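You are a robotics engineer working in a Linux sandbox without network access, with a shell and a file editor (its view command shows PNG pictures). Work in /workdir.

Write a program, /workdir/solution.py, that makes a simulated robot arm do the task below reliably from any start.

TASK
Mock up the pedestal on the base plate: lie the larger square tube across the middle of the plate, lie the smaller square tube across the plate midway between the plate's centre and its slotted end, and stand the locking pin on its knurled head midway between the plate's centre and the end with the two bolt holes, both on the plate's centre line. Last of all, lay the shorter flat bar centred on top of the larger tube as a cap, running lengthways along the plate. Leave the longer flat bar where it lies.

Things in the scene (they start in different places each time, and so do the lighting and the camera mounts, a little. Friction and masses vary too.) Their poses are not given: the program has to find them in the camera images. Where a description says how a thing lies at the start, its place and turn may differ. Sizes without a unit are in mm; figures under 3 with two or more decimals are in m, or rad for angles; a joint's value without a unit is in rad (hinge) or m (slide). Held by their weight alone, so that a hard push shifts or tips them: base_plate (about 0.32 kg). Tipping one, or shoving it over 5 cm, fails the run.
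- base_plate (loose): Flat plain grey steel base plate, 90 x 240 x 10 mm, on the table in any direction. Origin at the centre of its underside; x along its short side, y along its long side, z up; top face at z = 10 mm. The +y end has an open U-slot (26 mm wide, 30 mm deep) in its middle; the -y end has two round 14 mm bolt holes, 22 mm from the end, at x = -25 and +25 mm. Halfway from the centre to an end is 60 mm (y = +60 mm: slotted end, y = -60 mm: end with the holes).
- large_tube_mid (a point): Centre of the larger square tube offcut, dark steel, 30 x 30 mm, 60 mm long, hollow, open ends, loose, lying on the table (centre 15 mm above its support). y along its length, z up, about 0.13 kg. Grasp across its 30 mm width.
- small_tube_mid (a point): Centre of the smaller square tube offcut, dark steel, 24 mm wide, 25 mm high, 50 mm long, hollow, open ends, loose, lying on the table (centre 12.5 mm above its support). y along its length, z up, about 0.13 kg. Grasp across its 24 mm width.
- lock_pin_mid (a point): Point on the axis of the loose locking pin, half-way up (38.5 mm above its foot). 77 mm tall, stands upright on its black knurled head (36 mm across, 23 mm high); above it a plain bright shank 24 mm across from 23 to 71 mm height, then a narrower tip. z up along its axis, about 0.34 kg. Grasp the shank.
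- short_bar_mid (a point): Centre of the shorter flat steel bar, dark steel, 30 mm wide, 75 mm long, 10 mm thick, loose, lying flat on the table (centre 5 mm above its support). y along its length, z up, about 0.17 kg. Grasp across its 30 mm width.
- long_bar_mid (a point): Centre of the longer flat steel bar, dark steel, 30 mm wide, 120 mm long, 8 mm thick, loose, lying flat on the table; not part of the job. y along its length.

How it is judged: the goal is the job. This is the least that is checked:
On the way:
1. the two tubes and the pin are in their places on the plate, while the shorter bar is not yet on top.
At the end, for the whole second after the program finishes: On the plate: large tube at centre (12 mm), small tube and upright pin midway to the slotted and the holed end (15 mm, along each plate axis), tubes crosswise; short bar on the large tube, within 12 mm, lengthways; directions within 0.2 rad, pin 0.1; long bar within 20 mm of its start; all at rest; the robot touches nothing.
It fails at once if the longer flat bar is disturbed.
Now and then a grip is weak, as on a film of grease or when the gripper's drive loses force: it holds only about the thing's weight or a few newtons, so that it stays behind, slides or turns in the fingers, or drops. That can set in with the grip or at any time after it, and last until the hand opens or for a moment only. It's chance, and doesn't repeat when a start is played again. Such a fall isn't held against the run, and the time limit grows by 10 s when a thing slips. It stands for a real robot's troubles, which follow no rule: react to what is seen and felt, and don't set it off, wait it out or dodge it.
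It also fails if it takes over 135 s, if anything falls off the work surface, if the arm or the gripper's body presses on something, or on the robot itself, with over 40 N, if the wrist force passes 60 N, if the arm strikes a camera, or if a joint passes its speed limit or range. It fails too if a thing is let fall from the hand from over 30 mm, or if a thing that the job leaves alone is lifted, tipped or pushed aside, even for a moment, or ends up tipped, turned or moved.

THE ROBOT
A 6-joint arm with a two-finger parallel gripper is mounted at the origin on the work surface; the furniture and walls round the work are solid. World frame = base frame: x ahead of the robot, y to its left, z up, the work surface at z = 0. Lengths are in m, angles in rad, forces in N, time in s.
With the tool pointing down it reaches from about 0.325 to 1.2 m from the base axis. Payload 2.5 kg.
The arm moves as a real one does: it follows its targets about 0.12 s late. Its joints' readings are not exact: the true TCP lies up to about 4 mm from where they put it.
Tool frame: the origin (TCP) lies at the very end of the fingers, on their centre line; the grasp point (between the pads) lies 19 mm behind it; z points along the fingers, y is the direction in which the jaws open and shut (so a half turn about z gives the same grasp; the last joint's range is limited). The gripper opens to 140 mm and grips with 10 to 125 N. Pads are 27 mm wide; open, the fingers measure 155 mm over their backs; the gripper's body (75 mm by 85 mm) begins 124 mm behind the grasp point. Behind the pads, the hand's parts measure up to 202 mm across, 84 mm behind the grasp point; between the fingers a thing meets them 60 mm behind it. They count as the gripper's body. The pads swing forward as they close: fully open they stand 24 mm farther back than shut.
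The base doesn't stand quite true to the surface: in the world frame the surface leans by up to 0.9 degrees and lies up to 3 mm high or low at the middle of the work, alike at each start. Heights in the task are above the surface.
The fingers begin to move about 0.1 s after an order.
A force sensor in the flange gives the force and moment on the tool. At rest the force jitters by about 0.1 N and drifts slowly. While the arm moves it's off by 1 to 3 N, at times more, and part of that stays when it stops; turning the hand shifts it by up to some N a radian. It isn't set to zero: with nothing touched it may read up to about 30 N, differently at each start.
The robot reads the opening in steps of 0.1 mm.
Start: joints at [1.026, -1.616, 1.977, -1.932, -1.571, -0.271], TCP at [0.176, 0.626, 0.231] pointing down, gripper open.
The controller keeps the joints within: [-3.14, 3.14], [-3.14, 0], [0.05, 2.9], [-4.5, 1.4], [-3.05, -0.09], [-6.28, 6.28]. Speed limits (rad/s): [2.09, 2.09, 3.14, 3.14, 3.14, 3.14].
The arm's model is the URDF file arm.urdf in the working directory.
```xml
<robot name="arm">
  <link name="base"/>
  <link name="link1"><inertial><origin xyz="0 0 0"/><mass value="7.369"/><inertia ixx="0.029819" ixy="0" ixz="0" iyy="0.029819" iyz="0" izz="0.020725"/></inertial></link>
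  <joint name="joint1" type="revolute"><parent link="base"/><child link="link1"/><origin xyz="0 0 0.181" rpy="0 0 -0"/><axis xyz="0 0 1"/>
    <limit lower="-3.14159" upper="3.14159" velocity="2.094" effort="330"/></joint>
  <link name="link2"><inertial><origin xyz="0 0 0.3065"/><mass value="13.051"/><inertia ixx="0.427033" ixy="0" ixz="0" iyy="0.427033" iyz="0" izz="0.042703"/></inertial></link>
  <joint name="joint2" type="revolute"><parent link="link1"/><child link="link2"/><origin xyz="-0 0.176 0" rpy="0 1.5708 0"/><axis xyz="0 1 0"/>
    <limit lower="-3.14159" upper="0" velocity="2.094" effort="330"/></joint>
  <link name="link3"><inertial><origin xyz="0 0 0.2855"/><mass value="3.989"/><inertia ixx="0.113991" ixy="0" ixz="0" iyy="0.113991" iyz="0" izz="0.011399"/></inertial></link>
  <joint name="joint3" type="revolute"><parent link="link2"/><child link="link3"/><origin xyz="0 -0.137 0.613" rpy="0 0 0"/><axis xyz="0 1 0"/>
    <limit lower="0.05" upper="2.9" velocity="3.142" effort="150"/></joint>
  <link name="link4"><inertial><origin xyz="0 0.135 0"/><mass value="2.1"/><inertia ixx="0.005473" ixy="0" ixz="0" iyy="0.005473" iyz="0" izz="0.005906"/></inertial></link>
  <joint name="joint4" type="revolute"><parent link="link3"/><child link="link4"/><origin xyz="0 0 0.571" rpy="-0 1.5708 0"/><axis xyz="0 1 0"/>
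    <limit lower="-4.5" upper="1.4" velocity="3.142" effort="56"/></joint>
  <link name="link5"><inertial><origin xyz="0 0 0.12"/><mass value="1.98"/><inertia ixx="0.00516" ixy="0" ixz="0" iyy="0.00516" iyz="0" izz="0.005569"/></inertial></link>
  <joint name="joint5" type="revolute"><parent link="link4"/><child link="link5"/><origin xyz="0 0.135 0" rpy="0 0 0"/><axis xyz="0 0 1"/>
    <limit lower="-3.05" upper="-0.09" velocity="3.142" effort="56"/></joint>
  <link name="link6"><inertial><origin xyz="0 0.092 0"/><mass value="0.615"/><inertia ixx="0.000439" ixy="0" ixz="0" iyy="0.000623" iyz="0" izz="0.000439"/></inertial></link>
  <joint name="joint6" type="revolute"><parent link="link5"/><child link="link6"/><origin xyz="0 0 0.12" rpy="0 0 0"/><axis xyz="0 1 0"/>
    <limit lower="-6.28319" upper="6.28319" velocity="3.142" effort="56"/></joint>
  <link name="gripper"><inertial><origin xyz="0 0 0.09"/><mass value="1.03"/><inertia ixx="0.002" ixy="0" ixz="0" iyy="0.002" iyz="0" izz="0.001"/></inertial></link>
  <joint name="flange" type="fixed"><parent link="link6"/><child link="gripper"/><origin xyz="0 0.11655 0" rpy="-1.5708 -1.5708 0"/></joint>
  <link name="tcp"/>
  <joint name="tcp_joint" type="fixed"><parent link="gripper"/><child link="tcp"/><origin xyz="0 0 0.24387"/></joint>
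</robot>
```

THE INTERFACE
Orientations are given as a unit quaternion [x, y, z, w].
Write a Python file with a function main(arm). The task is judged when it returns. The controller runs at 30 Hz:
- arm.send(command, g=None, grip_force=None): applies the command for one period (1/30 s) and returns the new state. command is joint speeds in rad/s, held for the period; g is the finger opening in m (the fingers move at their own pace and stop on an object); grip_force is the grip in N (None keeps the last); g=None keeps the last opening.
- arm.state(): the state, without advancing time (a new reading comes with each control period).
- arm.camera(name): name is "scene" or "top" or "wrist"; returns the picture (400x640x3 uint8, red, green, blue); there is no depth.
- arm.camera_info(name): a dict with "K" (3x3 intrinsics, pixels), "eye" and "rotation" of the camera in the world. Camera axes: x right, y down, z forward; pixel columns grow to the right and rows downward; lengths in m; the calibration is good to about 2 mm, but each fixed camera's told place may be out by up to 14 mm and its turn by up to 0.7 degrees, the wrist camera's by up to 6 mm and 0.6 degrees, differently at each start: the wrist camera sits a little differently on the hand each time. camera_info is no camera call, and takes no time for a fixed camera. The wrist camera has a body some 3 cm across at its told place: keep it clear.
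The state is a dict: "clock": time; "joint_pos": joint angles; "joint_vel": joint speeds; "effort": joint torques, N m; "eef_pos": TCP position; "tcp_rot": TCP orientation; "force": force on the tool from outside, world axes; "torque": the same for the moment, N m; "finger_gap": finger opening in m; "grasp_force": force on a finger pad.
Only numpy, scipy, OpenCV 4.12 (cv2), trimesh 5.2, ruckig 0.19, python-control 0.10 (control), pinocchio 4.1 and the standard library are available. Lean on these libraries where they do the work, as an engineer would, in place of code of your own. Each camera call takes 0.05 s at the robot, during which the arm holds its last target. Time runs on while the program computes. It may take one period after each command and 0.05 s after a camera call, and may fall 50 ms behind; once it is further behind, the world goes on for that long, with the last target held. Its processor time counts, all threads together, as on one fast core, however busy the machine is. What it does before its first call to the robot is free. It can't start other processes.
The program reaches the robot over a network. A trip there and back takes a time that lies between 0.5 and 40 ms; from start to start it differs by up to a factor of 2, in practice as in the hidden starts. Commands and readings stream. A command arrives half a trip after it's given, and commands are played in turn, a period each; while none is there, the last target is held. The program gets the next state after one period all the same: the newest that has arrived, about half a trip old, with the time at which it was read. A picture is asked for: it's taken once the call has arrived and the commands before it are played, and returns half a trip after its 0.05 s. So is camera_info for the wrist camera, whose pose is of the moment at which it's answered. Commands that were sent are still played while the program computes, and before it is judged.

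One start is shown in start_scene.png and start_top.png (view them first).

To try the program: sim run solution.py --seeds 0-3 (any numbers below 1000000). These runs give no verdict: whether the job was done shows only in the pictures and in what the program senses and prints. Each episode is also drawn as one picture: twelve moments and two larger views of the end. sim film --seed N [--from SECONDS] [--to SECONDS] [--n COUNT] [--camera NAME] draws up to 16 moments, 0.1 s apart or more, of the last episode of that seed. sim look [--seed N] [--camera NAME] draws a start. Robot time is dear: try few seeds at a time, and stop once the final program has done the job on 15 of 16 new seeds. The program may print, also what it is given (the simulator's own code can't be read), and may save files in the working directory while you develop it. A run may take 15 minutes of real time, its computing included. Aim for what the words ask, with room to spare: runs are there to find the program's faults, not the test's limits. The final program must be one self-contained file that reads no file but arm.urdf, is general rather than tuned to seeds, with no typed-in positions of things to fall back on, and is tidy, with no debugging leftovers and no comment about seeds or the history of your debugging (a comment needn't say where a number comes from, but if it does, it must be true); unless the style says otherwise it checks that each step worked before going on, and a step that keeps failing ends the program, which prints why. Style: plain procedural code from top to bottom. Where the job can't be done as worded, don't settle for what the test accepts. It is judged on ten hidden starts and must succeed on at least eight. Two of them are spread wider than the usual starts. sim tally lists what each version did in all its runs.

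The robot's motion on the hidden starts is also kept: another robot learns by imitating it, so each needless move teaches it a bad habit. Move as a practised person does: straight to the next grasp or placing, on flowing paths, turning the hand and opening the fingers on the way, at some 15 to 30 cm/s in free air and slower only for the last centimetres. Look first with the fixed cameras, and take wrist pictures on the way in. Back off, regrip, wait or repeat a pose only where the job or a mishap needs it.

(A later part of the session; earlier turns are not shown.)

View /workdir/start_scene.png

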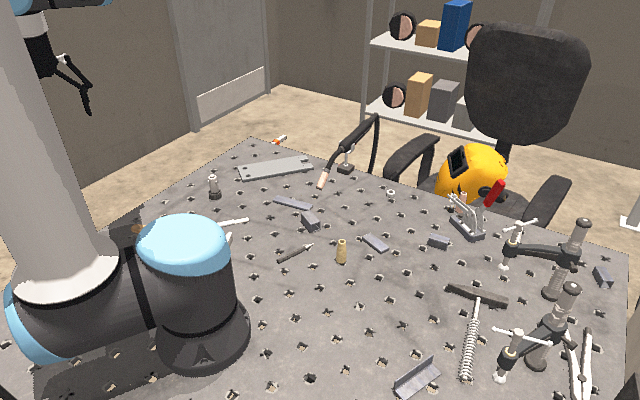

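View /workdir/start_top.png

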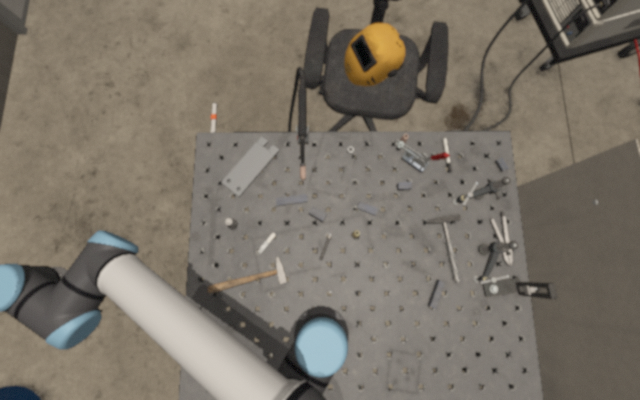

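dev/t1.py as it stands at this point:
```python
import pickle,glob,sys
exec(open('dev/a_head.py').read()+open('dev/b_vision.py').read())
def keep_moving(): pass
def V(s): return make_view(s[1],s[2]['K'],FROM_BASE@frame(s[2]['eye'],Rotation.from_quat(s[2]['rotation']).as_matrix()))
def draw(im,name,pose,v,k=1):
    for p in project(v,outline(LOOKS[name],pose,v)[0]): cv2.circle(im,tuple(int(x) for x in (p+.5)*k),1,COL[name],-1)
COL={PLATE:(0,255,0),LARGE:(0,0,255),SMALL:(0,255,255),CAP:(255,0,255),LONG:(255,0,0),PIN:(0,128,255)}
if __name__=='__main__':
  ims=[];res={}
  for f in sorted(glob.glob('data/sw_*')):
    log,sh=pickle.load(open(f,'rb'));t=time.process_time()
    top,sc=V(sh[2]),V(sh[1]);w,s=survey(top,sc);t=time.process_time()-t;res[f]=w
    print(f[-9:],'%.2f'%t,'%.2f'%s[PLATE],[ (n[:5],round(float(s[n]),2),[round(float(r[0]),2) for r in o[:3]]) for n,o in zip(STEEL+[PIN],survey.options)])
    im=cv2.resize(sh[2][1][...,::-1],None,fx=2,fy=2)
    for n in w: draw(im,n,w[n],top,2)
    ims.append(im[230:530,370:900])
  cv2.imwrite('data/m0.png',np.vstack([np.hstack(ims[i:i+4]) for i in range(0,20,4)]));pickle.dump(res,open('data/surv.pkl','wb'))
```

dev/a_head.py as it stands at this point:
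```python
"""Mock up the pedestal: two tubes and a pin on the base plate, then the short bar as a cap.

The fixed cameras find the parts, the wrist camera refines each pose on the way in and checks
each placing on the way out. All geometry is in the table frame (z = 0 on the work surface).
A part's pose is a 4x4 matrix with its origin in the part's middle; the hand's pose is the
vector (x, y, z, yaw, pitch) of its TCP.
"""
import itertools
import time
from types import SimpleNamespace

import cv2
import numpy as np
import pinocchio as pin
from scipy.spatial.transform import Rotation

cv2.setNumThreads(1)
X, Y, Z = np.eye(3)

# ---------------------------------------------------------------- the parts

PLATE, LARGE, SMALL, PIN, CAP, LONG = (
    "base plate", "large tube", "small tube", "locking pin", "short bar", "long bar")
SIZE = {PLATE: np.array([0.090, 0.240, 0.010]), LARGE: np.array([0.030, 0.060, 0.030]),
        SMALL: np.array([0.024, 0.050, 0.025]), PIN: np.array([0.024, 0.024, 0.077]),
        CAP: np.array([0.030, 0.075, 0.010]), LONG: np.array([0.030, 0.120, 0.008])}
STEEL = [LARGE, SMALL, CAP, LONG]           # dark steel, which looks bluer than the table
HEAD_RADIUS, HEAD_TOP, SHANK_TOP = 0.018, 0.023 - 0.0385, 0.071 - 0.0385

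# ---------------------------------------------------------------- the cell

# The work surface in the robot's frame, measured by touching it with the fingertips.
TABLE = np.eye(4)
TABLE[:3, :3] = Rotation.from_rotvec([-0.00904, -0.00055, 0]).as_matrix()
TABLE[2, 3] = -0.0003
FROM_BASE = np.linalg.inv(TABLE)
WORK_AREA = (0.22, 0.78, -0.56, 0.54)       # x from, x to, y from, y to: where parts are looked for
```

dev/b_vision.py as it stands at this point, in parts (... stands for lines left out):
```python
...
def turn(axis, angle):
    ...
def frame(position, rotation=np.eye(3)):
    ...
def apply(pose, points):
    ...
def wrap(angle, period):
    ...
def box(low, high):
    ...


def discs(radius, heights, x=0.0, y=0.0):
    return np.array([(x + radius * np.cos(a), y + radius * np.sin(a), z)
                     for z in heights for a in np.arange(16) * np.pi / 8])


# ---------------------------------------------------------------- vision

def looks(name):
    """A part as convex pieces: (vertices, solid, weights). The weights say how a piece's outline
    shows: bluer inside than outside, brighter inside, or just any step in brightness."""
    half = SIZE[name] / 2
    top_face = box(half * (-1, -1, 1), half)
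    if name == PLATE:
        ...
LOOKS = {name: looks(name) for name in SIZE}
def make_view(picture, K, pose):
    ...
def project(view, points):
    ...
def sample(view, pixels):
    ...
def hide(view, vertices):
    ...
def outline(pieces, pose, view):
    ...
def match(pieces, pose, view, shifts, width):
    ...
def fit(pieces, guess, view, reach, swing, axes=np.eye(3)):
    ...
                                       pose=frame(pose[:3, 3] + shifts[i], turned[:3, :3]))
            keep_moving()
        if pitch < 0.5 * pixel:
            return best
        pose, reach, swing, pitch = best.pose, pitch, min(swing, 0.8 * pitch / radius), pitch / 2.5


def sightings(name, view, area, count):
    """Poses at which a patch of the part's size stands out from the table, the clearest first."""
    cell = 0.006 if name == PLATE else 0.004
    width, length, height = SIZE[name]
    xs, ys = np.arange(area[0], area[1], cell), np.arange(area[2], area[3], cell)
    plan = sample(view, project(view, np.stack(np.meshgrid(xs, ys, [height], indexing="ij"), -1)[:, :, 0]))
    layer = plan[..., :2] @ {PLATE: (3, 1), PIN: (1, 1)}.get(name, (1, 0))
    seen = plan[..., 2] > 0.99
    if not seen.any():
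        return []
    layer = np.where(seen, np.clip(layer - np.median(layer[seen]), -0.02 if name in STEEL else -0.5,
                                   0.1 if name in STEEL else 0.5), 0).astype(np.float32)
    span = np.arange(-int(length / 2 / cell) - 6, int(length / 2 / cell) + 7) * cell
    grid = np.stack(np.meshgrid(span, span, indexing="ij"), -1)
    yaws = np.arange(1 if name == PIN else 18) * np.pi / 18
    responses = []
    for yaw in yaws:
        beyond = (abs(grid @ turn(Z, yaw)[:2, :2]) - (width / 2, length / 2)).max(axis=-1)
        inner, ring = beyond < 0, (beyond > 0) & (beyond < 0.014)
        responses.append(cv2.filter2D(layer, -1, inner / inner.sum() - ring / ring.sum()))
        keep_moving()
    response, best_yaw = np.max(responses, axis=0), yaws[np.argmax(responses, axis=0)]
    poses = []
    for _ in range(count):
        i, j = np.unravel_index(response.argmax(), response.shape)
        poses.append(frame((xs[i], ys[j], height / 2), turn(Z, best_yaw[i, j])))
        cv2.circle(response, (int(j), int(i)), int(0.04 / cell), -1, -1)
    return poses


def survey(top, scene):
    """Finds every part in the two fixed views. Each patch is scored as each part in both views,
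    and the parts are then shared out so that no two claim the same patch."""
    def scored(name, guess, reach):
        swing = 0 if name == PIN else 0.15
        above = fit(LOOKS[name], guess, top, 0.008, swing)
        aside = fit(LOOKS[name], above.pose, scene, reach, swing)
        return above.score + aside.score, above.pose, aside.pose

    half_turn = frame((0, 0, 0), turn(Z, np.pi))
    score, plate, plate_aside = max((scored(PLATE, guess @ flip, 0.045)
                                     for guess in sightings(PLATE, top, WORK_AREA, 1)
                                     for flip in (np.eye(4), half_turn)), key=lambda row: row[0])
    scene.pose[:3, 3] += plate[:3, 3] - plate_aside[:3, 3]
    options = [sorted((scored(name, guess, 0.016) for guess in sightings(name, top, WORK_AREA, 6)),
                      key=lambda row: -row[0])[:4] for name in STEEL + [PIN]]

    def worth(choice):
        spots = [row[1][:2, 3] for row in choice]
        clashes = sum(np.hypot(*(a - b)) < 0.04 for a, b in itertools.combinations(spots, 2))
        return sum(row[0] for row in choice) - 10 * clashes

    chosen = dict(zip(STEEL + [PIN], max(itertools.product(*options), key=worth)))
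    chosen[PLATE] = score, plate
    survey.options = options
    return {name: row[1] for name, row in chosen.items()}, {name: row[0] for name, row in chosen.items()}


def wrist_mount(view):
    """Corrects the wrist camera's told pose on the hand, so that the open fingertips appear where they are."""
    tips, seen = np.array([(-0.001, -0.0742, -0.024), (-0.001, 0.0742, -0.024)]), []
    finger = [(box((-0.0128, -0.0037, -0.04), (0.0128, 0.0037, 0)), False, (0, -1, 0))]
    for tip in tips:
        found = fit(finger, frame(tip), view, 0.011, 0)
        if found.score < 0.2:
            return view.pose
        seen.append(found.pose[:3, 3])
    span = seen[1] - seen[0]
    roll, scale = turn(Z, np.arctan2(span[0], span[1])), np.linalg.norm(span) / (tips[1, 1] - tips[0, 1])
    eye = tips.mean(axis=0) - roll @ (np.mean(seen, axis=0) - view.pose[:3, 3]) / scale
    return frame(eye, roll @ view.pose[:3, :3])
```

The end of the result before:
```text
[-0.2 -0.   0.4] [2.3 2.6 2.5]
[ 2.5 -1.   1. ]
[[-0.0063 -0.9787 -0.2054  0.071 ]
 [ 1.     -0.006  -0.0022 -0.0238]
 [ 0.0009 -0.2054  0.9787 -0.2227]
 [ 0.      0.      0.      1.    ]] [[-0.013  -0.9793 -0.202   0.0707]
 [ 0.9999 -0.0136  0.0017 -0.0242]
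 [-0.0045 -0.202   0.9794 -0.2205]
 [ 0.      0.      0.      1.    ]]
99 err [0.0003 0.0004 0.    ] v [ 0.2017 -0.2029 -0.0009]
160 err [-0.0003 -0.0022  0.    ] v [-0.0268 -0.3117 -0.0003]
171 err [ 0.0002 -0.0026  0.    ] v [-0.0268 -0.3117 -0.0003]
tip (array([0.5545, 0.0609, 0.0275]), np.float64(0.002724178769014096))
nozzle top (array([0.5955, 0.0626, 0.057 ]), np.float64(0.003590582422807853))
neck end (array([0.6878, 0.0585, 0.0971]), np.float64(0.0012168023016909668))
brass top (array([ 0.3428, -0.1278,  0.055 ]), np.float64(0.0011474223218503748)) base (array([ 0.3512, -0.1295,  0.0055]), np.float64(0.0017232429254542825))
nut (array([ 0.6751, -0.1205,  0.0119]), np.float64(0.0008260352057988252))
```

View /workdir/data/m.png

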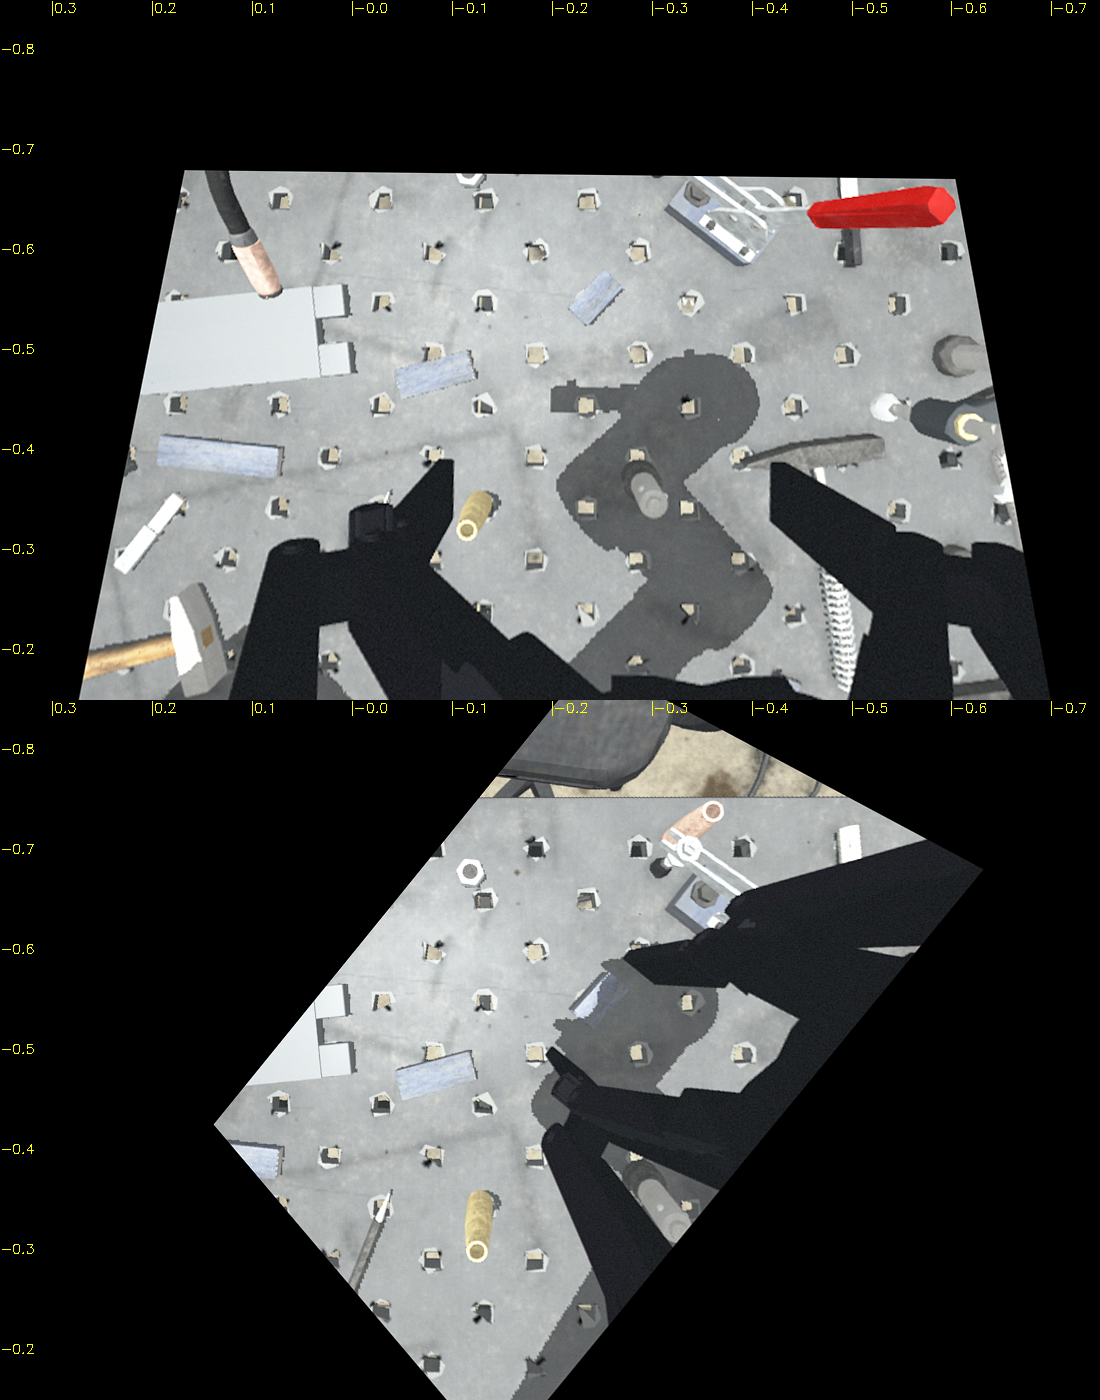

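```bash
cd /workdir; python3 - <<'E'
h=open('dev/a_head.py').read()
h=h.replace("WORK_AREA = (0.22, 0.78, -0.56, 0.54)       # x from, x to, y from, y to: where parts are looked for\n",
'''WORK_AREA = (0.21, 0.76, -0.52, 0.51)       # x from, x to, y from, y to: where parts are looked for

# The bench's own equipment, which the hand keeps clear of, as (radius, chain of points) in mm.
EQUIPMENT = [
    (12, [(556, 60, 28), (596, 60, 57), (640, 60, 87), (690, 60, 97)]),      # torch nozzle and neck
    (24, [(725, 60, 20), (715, 60, 97), (900, 60, 100)]),                    # torch stand and handle
    (11, [(345, -128, 0), (345, -128, 48)]),                                 # brass nozzle
    (11, [(715, -320, 0), (715, -320, 52)]),                                 # copper nozzle
    (14, [(675, -120, 0), (675, -120, 1)]),                                  # nut
    (24, [(645, -340, 5), (610, -385, 5), (615, -380, 60)]),                 # toggle clamp
    (15, [(682, -308, 0), (682, -308, 70), (610, -390, 80), (588, -417, 200)]),  # its arm and handle
    (14, [(385, -400, 10), (400, -520, 10), (392, -465, 10), (170, -490, 10)]),  # chipping hammer
    (45, [(445, -535, 130), (495, -600, 200), (290, -600, 200)]),            # post clamps
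    (8, [(275, 230, 3), (350, 170, 3)]),                                     # chalk
    (6, [(255, 5, 4), (355, -40, 4)]),                                       # scriber
    (16, [(255, 160, 12), (195, 155, 12), (150, 410, 10)]),                  # hammer
]
''')
open('dev/a_head.py','w').write(h)
v=open('dev/b_vision.py').read()
a=v.index("    layer = plan[..., :2]");b=v.index("def wrist_mount")
v=v[:a]+'''    seen = plan[..., 2] > 0.99
    if not seen.any():
        return []
    plan -= np.median(plan[seen], axis=0)
    blue, bright = np.clip(plan[..., 0], -0.01, 0.08), np.clip(plan[..., 1], -0.15, 0.5)
    layer = seen * {PLATE: 5 * np.minimum(blue, 0.03) + bright, PIN: bright}.get(name, blue)
    span = np.arange(-int(length / 2 / cell) - 4, int(length / 2 / cell) + 5) * cell
    grid = np.stack(np.meshgrid(span, span, indexing="ij"), -1)
    yaws = np.arange(2) * np.pi / 2 if name == PIN else np.arange(18) * np.pi / 18
    responses = []
    for yaw in yaws:
        local = grid @ turn(Z, yaw)[:2, :2]
        beyond = (abs(local) - (width / 2, length / 2)).max(axis=-1)
        inner, rim = beyond < 0, (beyond > 0) & (beyond < 0.014)
        flanks = rim & (local[..., 0] > 0), rim & (local[..., 0] < 0)
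        responses.append(np.min([cv2.filter2D(layer, -1, inner / inner.sum() - flank / flank.sum())
                                 for flank in flanks], axis=0))
        keep_moving()
    response = np.min(responses, axis=0) if name == PIN else np.max(responses, axis=0)
    best_yaw = yaws[np.argmax(responses, axis=0)]
    poses = []
    for _ in range(count):
        i, j = np.unravel_index(response.argmax(), response.shape)
        poses.append(frame((xs[i], ys[j], height / 2), turn(Z, best_yaw[i, j])))
        cv2.circle(response, (int(j), int(i)), int(0.04 / cell), -1, -1)
    return poses


def likeness(name, pose, view):
    """How well a steel part's silhouette explains the blueness in and round it (a correlation)."""
    corners = project(view, apply(pose, LOOKS[name][0][0]))
    margin = max(5, int(0.015 * view.K[0, 0] / np.linalg.norm(pose[:3, 3] - view.pose[:3, 3])))
    low = np.floor(corners.min(axis=0)) - margin
    size = (np.ceil(corners.max(axis=0)) + margin - low).astype(int)
    patch = sample(view, np.stack(np.meshgrid(*map(np.arange, size)), -1) + low)
    fine = np.zeros(size[::-1] * 4, np.float32)
    cv2.fillConvexPoly(fine, cv2.convexHull(np.round((corners - low) * 4 + 1.5).astype(np.int32)), 1)
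    mask = cv2.GaussianBlur(cv2.resize(fine, size, interpolation=cv2.INTER_AREA), (0, 0), 1)
    near = (cv2.dilate(mask, np.ones((2 * margin - 1,) * 2)) > 0.5) & (patch[..., 2] > 0.99)
    if np.sum(near & (mask > 0.5)) < 5 or np.sum(near & (mask < 0.5)) < 5:
        return 0.0
    blue = patch[..., 0][near]
    blue = np.maximum(blue, np.percentile(blue, 15))
    return np.cov(blue, mask[near])[0, 1] / (np.hypot(blue.std(), 0.008) * mask[near].std())


def survey(top, scene):
    """Finds every part in the two fixed views. Each patch is scored as each part in both views,
    and the parts are then shared out so that no two claim the same patch."""
    def scored(name, guess, reach):
        swing = 0 if name == PIN else 0.15
        above = fit(LOOKS[name], guess, top, 0.012, swing)
        aside = fit(LOOKS[name], above.pose, scene, reach, swing)
        score = above.score + aside.score
        if name in STEEL:
            score = likeness(name, above.pose, top) + likeness(name, aside.pose, scene)
        return SimpleNamespace(score=score, pose=above.pose, aside=aside.pose)

    def best(rows):
        return sorted(rows, key=lambda row: -row.score)

    def worth(choice):
        clashes = sum(np.linalg.norm(a.pose[:2, 3] - b.pose[:2, 3]) < 0.045
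                      for a, b in itertools.combinations(choice, 2))
        return sum(row.score for row in choice) - 10 * clashes

    plate = best(scored(PLATE, guess @ frame((0, 0, 0), turn(Z, flip)), 0.05)
                 for guess in sightings(PLATE, top, WORK_AREA, 2) for flip in (0, np.pi))[0]
    scene.pose[:3, 3] += plate.pose[:3, 3] - plate.aside[:3, 3]
    patches = sightings(LARGE, top, WORK_AREA, 8)
    guesses = {name: [frame((*patch[:2, 3], SIZE[name][2] / 2), patch[:3, :3]) for patch in patches]
               for name in (LARGE, SMALL, CAP)}
    guesses.update({LONG: sightings(LONG, top, WORK_AREA, 3), PIN: sightings(PIN, top, WORK_AREA, 8)})
    options = [best(scored(name, guess, 0.016) for guess in guesses[name])[:4] for name in guesses]
    survey.options = options
    return {PLATE: plate, **dict(zip(guesses, max(itertools.product(*options), key=worth)))}


'''+v[b:]
open('dev/b_vision.py','w').write(v)
t=open('dev/t1.py').read()
t=t.replace("w,s=survey(top,sc);","r=survey(top,sc);w={n:r[n].pose for n in r};s={n:r[n].score for n in r};").replace("r[0]),2)","q.score),2)").replace("for r in o[:3]","for q in o[:3]")
open('dev/t1.py','w').write(t)
E
python3 dev/t1.py
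```

View /workdir/data/m0.png

```text
32330.pkl 1.26 0.82 [('large', 1.72, [1.72, 1.62, 1.49]), ('small', 1.82, [1.82, 1.55, 1.5]), ('short', 1.81, [1.81, 1.64, 1.62]), ('long ', 1.88, [1.88, 1.75, 1.27]), ('locki', 1.14, [1.14, 0.71, 0.68])]
32335.pkl 1.31 0.76 [('large', 1.71, [1.71, 1.65, 1.56]), ('small', 1.84, [1.84, 1.64, 1.63]), ('short', 1.83, [1.83, 1.82, 1.67]), ('long ', 1.85, [1.85, 1.28, 1.27]), ('locki', 1.19, [1.19, 0.83, 0.76])]
32813.pkl 1.35 0.84 [('large', 1.76, [1.76, 1.58, 1.42]), ('small', 1.83, [1.83, 1.61, 1.48]), ('short', 1.8, [1.8, 1.62, 1.6]), ('long ', 1.88, [1.88, 1.8, 1.31]), ('locki', 1.2, [1.2, 0.86, 0.75])]
33085.pkl 1.06 0.82 [('large', 1.7, [1.7, 1.64, 1.55]), ('small', 1.86, [1.86, 1.72, 1.51]), ('short', 1.8, [1.8, 1.61, 1.59]), ('long ', 1.87, [1.87, 1.36, 1.1]), ('locki', 1.18, [1.18, 0.83, 0.74])]
33225.pkl 1.34 0.88 [('large', 1.62, [1.62, 1.49, 1.29]), ('small', 1.39, [1.86, 1.65, 1.46]), ('short', 1.84, [1.84, 1.62, 1.61]), ('long ', 1.88, [1.88, 1.3, 0.97]), ('locki', 1.13, [1.13, 0.9, 0.8])]
33235.pkl 0.97 0.83 [('large', 1.64, [1.64, 1.56, 1.37]), ('small', 1.78, [1.81, 1.78, 1.48]), ('short', 1.62, [1.8, 1.62, 1.57]), ('long ', 1.13, [1.88, 1.24, 1.13]), ('locki', 1.14, [1.14, 0.78, 0.73])]
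33555.pkl 1.06 0.85 [('large', 1.66, [1.66, 1.64, 1.62]), ('small', 1.81, [1.81, 1.79, 1.77]), ('short', 1.8, [1.8, 1.65, 1.58]), ('long ', 1.87, [1.87, 1.74, 1.32]), ('locki', 1.11, [1.11, 0.65, 0.55])]
33803.pkl 0.88 0.83 [('large', 1.67, [1.67, 1.67, 1.41]), ('small', 1.85, [1.85, 1.58, 1.55]), ('short', 1.82, [1.82, 1.81, 1.66]), ('long ', 1.89, [1.89, 1.34, 1.31]), ('locki', 1.2, [1.2, 0.84, 0.82])]
33968.pkl 0.85 0.74 [('large', 1.5, [1.59, 1.59, 1.56]), ('small', 1.82, [1.82, 1.62, 1.57]), ('short', 1.83, [1.83, 1.64, 1.59]), ('long ', 1.86, [1.86, 1.76, 1.34]), ('locki', 1.04, [1.04, 0.89, 0.68])]
34015.pkl 0.92 0.77 [('large', 1.75, [1.75, 1.74, 1.7]), ('small', 1.78, [1.8, 1.78, 1.72]), ('short', 1.86, [1.86, 1.86, 1.57]), ('long ', 1.86, [1.86, 1.33, 1.32]), ('locki', 1.09, [1.09, 0.92, 0.79])]
34235.pkl 0.94 0.77 [('large', 1.73, [1.73, 1.49, 1.38]), ('small', 1.76, [1.76, 1.62, 1.46]), ('short', 1.81, [1.81, 1.79, 1.62]), ('long ', 1.88, [1.88, 1.75, 1.3]), ('locki', 1.1, [1.1, 0.8, 0.71])]
34401.pkl 0.93 0.91 [('large', 1.72, [1.72, 1.68, 1.5]), ('small', 1.85, [1.85, 1.64, 1.6]), ('short', 1.82, [1.82, 1.68, 1.66]), ('long ', 1.88, [1.88, 1.39, 0.92]), ('locki', 1.26, [1.26, 0.85, 0.77])]
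35020.pkl 0.93 0.86 [('large', 1.7, [1.7, 1.66, 1.54]), ('small', 1.83, [1.83, 1.65, 1.5]), ('short', 1.82, [1.82, 1.71, 1.63]), ('long ', 1.89, [1.89, 1.76, 1.36]), ('locki', 1.02, [1.02, 0.85, 0.81])]
35133.pkl 1.00 0.83 [('large', 1.73, [1.78, 1.73, 1.67]), ('small', 1.83, [1.83, 1.82, 1.45]), ('short', 1.84, [1.84, 1.64, 1.64]), ('long ', 1.89, [1.89, 1.82, 1.35]), ('locki', 1.13, [1.13, 0.66, 0.57])]
35320.pkl 0.88 0.81 [('large', 1.51, [1.55, 1.51, 1.41]), ('small', 1.79, [1.79, 1.58, 1.55]), ('short', 1.8, [1.8, 1.56, 1.48]), ('long ', 1.29, [1.85, 1.29, 0.96]), ('locki', 1.02, [1.02, 0.84, 0.79])]
35557.pkl 0.92 0.72 [('large', 1.71, [1.71, 1.56, 1.45]), ('small', 1.76, [1.76, 1.56, 1.56]), ('short', 1.82, [1.82, 1.64, 1.6]), ('long ', 1.86, [1.86, 1.32, 1.23]), ('locki', 0.98, [0.98, 0.83, 0.57])]
35625.pkl 0.89 0.74 [('large', 1.63, [1.63, 1.62, 1.41]), ('small', 1.8, [1.8, 1.66, 1.53]), ('short', 1.38, [1.83, 1.56, 1.51]), ('long ', 1.86, [1.86, 1.36, 1.34]), ('locki', 1.07, [1.07, 0.75, 0.67])]
35709.pkl 0.92 0.89 [('large', 1.74, [1.74, 1.56, 1.49]), ('small', 1.72, [1.72, 1.71, 1.59]), ('short', 1.78, [1.78, 1.63, 1.62]), ('long ', 1.88, [1.88, 1.71, 1.29]), ('locki', 1.04, [1.04, 0.77, 0.73])]
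35906.pkl 1.16 0.89 [('large', 1.74, [1.74, 1.63, 1.51]), ('small', 1.82, [1.82, 1.62, 1.54]), ('short', 1.82, [1.82, 1.59, 1.58]), ('long ', 1.88, [1.88, 1.6, 1.31]), ('locki', 1.2, [1.2, 0.89, 0.72])]
36424.pkl 1.39 0.82 [('large', 1.69, [1.69, 1.54, 1.46]), ('small', 1.78, [1.78, 1.57, 1.53]), ('short', 1.83, [1.83, 1.64, 1.52]), ('long ', 1.87, [1.87, 1.36, 1.33]), ('locki', 1.12, [1.12, 0.85, 0.71])]
```

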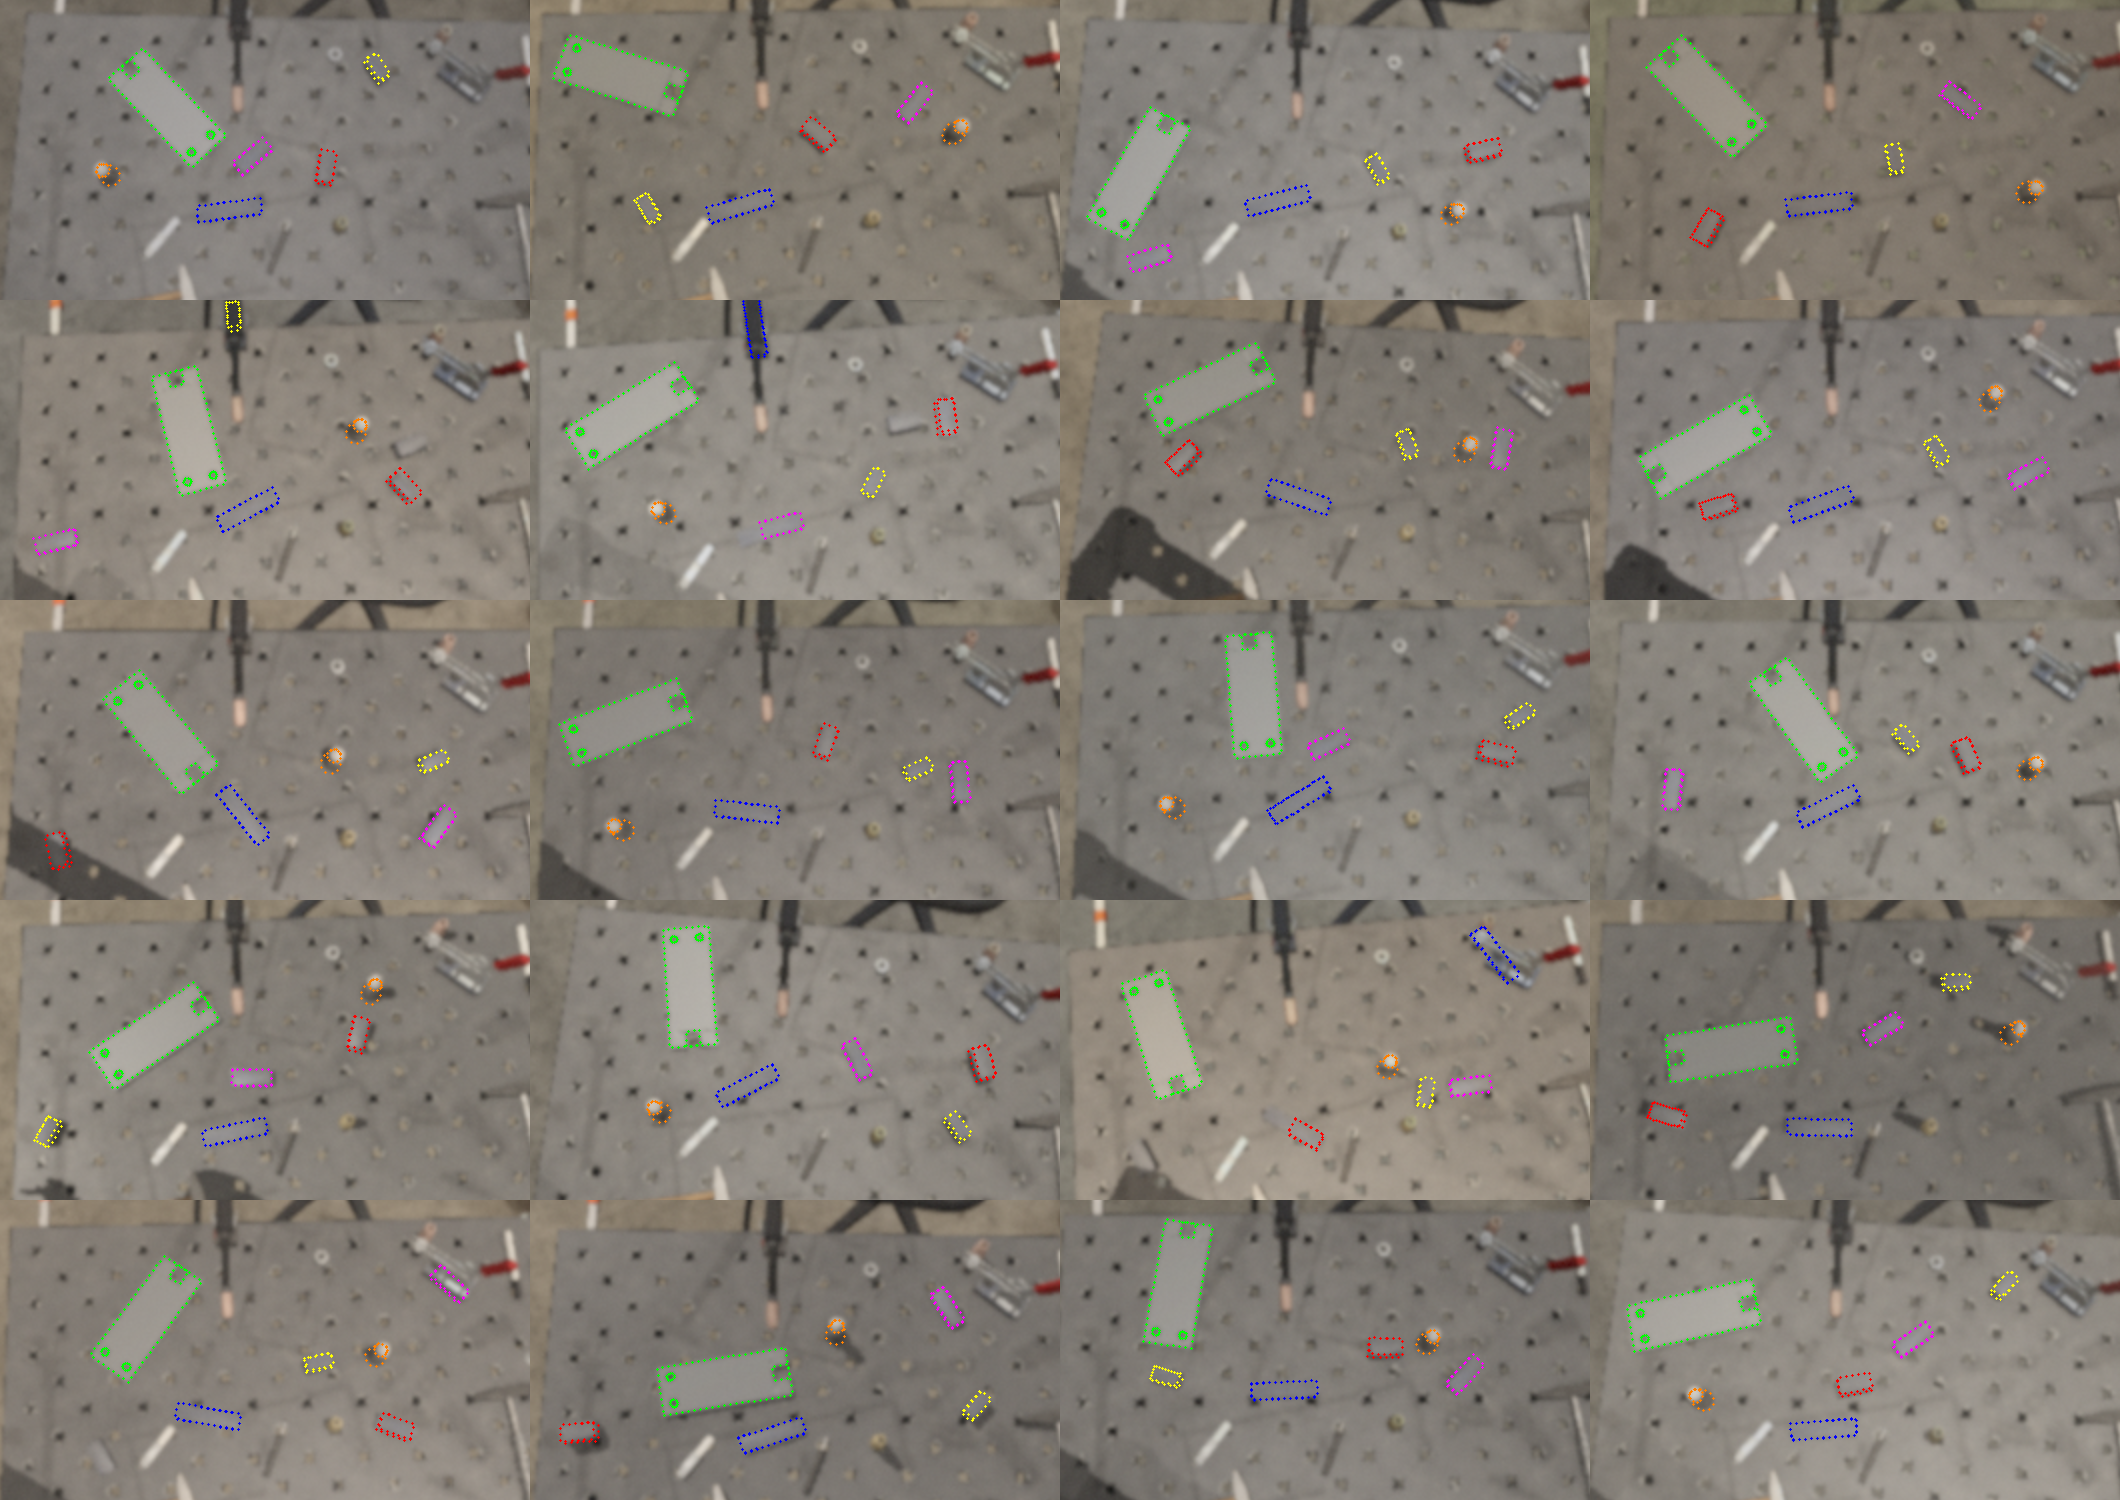

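```bash
cd /workdir; python3 - <<'E'
v=open('dev/b_vision.py').read()
v=v.replace('''# ---------------------------------------------------------------- vision
''','''def equipment_balls():
    """The bench's equipment as rows of (x, y, z, radius)."""
    return np.array([(*point, radius) for radius, chain in EQUIPMENT for a, b in zip(chain, chain[1:])
                     for point in np.linspace(a, b, 2 + int(np.linalg.norm(np.subtract(a, b)) / radius))]) / 1000


EQUIPMENT_BALLS = equipment_balls()


# ---------------------------------------------------------------- vision
''')
v=v.replace('''def sightings(name, view, area, count):
    """Poses at which a patch of the part's size stands out from the table, the clearest first."""''','''def sightings(name, view, area, count, taken):
    """Poses at which a patch of the part's size stands out from the table, the clearest first.
    None lies in the balls `taken`."""''')
v=v.replace('''    poses = []
''','''    for x, y, _, radius in taken:
        cv2.circle(response, (int((y - ys[0]) / cell), int((x - xs[0]) / cell)), int(radius / cell), -1, -1)
    poses = []
''')
a=v.index("    plate = best(");b=v.index("    survey.options")
v=v[:a]+'''    taken = EQUIPMENT_BALLS + (0, 0, 0, 0.015)
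    plate = best(scored(PLATE, guess @ frame((0, 0, 0), turn(Z, flip)), 0.05)
                 for guess in sightings(PLATE, top, WORK_AREA, 2, taken) for flip in (0, np.pi))[0]
    scene.pose[:3, 3] += plate.pose[:3, 3] - plate.aside[:3, 3]
    long_bar = best(scored(LONG, guess, 0.016) for guess in sightings(LONG, top, WORK_AREA, 3, taken))[0]
    taken = np.vstack([taken, balls(PLATE, plate.pose) + (0, 0, 0, 0.01), balls(LONG, long_bar.pose) + (0, 0, 0, 0.015)])
    patches = sightings(LARGE, top, WORK_AREA, 6, taken)
    guesses = {name: [frame((*patch[:2, 3], SIZE[name][2] / 2), patch[:3, :3]) for patch in patches]
               for name in (LARGE, SMALL, CAP)}
    guesses[PIN] = sightings(PIN, top, WORK_AREA, 5, taken)
    options = [best(scored(name, guess, 0.016) for guess in guesses[name])[:4] for name in guesses]
    ws=sorted(map(worth,itertools.product(*options[:3])));print('margin %.2f'%(ws[-1]-ws[-2]),end=' ')
'''+v[b:]
v=v.replace("return {PLATE: plate, **","return {PLATE: plate, LONG: long_bar, **")
v=v.replace("margin = max(5, int(0.015","margin = max(6, int(0.022")
v=v.replace('''EQUIPMENT_BALLS = equipment_balls()
''','''def part_balls(name):
    """A part as rows of (x, y, z, radius) in its own frame."""
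    if name == PIN:
        return np.array([(0, 0, z, HEAD_RADIUS) for z in (-0.034, -0.022)]
                        + [(0, 0, z, SIZE[PIN][0] / 2 + 0.001) for z in np.linspace(-0.01, 0.028, 6)])
    radius = 0.004
    axes = [np.linspace(radius - half, half - radius, 1 + int(half / 0.006)) for half in SIZE[name] / 2]
    return np.array([(*point, radius + 0.001) for point in itertools.product(*axes)])


EQUIPMENT_BALLS = equipment_balls()
PART_BALLS = {name: part_balls(name) for name in SIZE}


def balls(name, pose):
    return np.c_[apply(pose, PART_BALLS[name][:, :3]), PART_BALLS[name][:, 3]]
''')
open('dev/b_vision.py','w').write(v)
E
sed -i 's/zip(STEEL+\[PIN\]/zip(STEEL[:3]+[PIN]/' dev/t1.py; python3 dev/t1.py
```

View /workdir/data/m0.png

```text
margin 0.00 32330.pkl 0.76 0.82 [('large', 1.71, [1.71, 1.63, 1.52]), ('small', 1.82, [1.82, 1.57, 1.52]), ('short', 1.82, [1.82, 1.82, 1.65]), ('locki', 1.14, [1.14, 0.68, 0.52])]
margin 0.01 32335.pkl 0.75 0.76 [('large', 1.71, [1.71, 1.66, 1.6]), ('small', 1.84, [1.84, 1.66, 1.66]), ('short', 1.83, [1.83, 1.82, 1.68]), ('locki', 1.19, [1.19, 0.83, 0.76])]
margin 0.08 32813.pkl 0.70 0.84 [('large', 1.75, [1.75, 1.6, 1.4]), ('small', 1.83, [1.83, 1.54, 1.35]), ('short', 1.66, [1.66, 1.61, 1.58]), ('locki', 1.2, [1.2, 0.86, 0.72])]
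margin 0.02 33085.pkl 0.75 0.82 [('large', 1.71, [1.71, 1.64, 1.58]), ('small', 1.85, [1.85, 1.73, 1.64]), ('short', 1.79, [1.79, 1.78, 1.62]), ('locki', 1.18, [1.18, 0.83, 0.74])]
margin 0.41 33225.pkl 1.29 0.88 [('large', 1.64, [1.64, 1.58, 1.54]), ('small', 1.81, [1.81, 1.67, 1.45]), ('short', 1.84, [1.84, 1.58, 1.31]), ('locki', 1.13, [1.13, 0.9, 0.8])]
margin 0.33 33235.pkl 1.13 0.83 [('large', 1.73, [1.73, 1.66, 1.59]), ('small', 1.8, [1.81, 1.8, 1.61]), ('short', 1.81, [1.81, 1.45, 1.34]), ('locki', 1.14, [1.14, 0.78, 0.57])]
margin 0.13 33555.pkl 1.16 0.85 [('large', 1.65, [1.65, 1.65, 1.65]), ('small', 1.81, [1.81, 1.78, 1.77]), ('short', 1.8, [1.8, 1.67, 1.58]), ('locki', 1.11, [1.11, 0.65, 0.55])]
margin 0.00 33803.pkl 1.15 0.83 [('large', 1.63, [1.67, 1.63, 1.49]), ('small', 1.85, [1.85, 1.58, 1.57]), ('short', 1.82, [1.82, 1.82, 1.66]), ('locki', 1.2, [1.2, 0.84, 0.75])]
margin 0.00 33968.pkl 0.89 0.74 [('large', 1.48, [1.61, 1.59, 1.57]), ('small', 1.82, [1.82, 1.64, 1.57]), ('short', 1.83, [1.83, 1.83, 1.66]), ('locki', 1.04, [1.04, 0.89, 0.67])]
margin 0.00 34015.pkl 1.03 0.77 [('large', 1.74, [1.75, 1.74, 1.72]), ('small', 1.79, [1.8, 1.79, 1.74]), ('short', 1.86, [1.86, 1.85, 1.59]), ('locki', 1.09, [1.09, 0.92, 0.79])]
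margin 0.01 34235.pkl 1.00 0.77 [('large', 1.67, [1.67, 1.43, 1.38]), ('small', 1.73, [1.73, 1.6, 1.51]), ('short', 1.8, [1.8, 1.78, 1.44]), ('locki', 1.1, [1.1, 0.8, 0.58])]
margin 0.26 34401.pkl 1.05 0.91 [('large', 1.72, [1.72, 1.67, 1.52]), ('small', 1.85, [1.85, 1.65, 1.64]), ('short', 1.82, [1.82, 1.68, 1.67]), ('locki', 1.26, [1.26, 0.85, 0.62])]
margin 0.10 35020.pkl 1.28 0.86 [('large', 1.71, [1.71, 1.66, 1.58]), ('small', 1.82, [1.82, 1.67, 1.6]), ('short', 1.82, [1.82, 1.72, 1.66]), ('locki', 1.02, [1.02, 0.85, 0.62])]
margin 0.00 35133.pkl 1.20 0.83 [('large', 1.73, [1.79, 1.79, 1.73]), ('small', 1.83, [1.83, 1.83, 1.82]), ('short', 1.85, [1.85, 1.84, 1.66]), ('locki', 1.13, [1.13, 0.68, 0.66])]
margin 0.28 35320.pkl 1.30 0.81 [('large', 1.65, [1.65, 1.58, 1.46]), ('small', 1.8, [1.8, 1.59, 1.58]), ('short', 1.81, [1.81, 1.57, 1.3]), ('locki', 1.02, [1.02, 0.84, 0.79])]
margin 0.06 35557.pkl 1.17 0.72 [('large', 1.71, [1.71, 1.57, 1.49]), ('small', 1.77, [1.77, 1.59, 1.56]), ('short', 1.81, [1.81, 1.75, 1.73]), ('locki', 0.98, [0.98, 0.83, 0.72])]
margin 0.03 35625.pkl 1.17 0.74 [('large', 1.65, [1.65, 1.62, 1.57]), ('small', 1.81, [1.81, 1.67, 1.53]), ('short', 1.83, [1.83, 1.74, 1.42]), ('locki', 1.07, [1.07, 0.67, 0.67])]
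margin 0.15 35709.pkl 0.89 0.89 [('large', 1.74, [1.74, 1.59, 1.53]), ('small', 1.75, [1.75, 1.72, 1.62]), ('short', 1.79, [1.79, 1.64, 1.5]), ('locki', 1.04, [1.04, 0.77, 0.65])]
margin 0.01 35906.pkl 0.82 0.89 [('large', 1.73, [1.73, 1.63, 1.58]), ('small', 1.81, [1.81, 1.64, 1.64]), ('short', 1.83, [1.83, 1.82, 1.59]), ('locki', 1.2, [1.2, 0.89, 0.81])]
margin 0.00 36424.pkl 1.02 0.82 [('large', 1.7, [1.7, 1.55, 1.51]), ('small', 1.78, [1.78, 1.61, 1.55]), ('short', 1.82, [1.82, 1.82, 1.49]), ('locki', 1.12, [1.12, 0.85, 0.66])]
```

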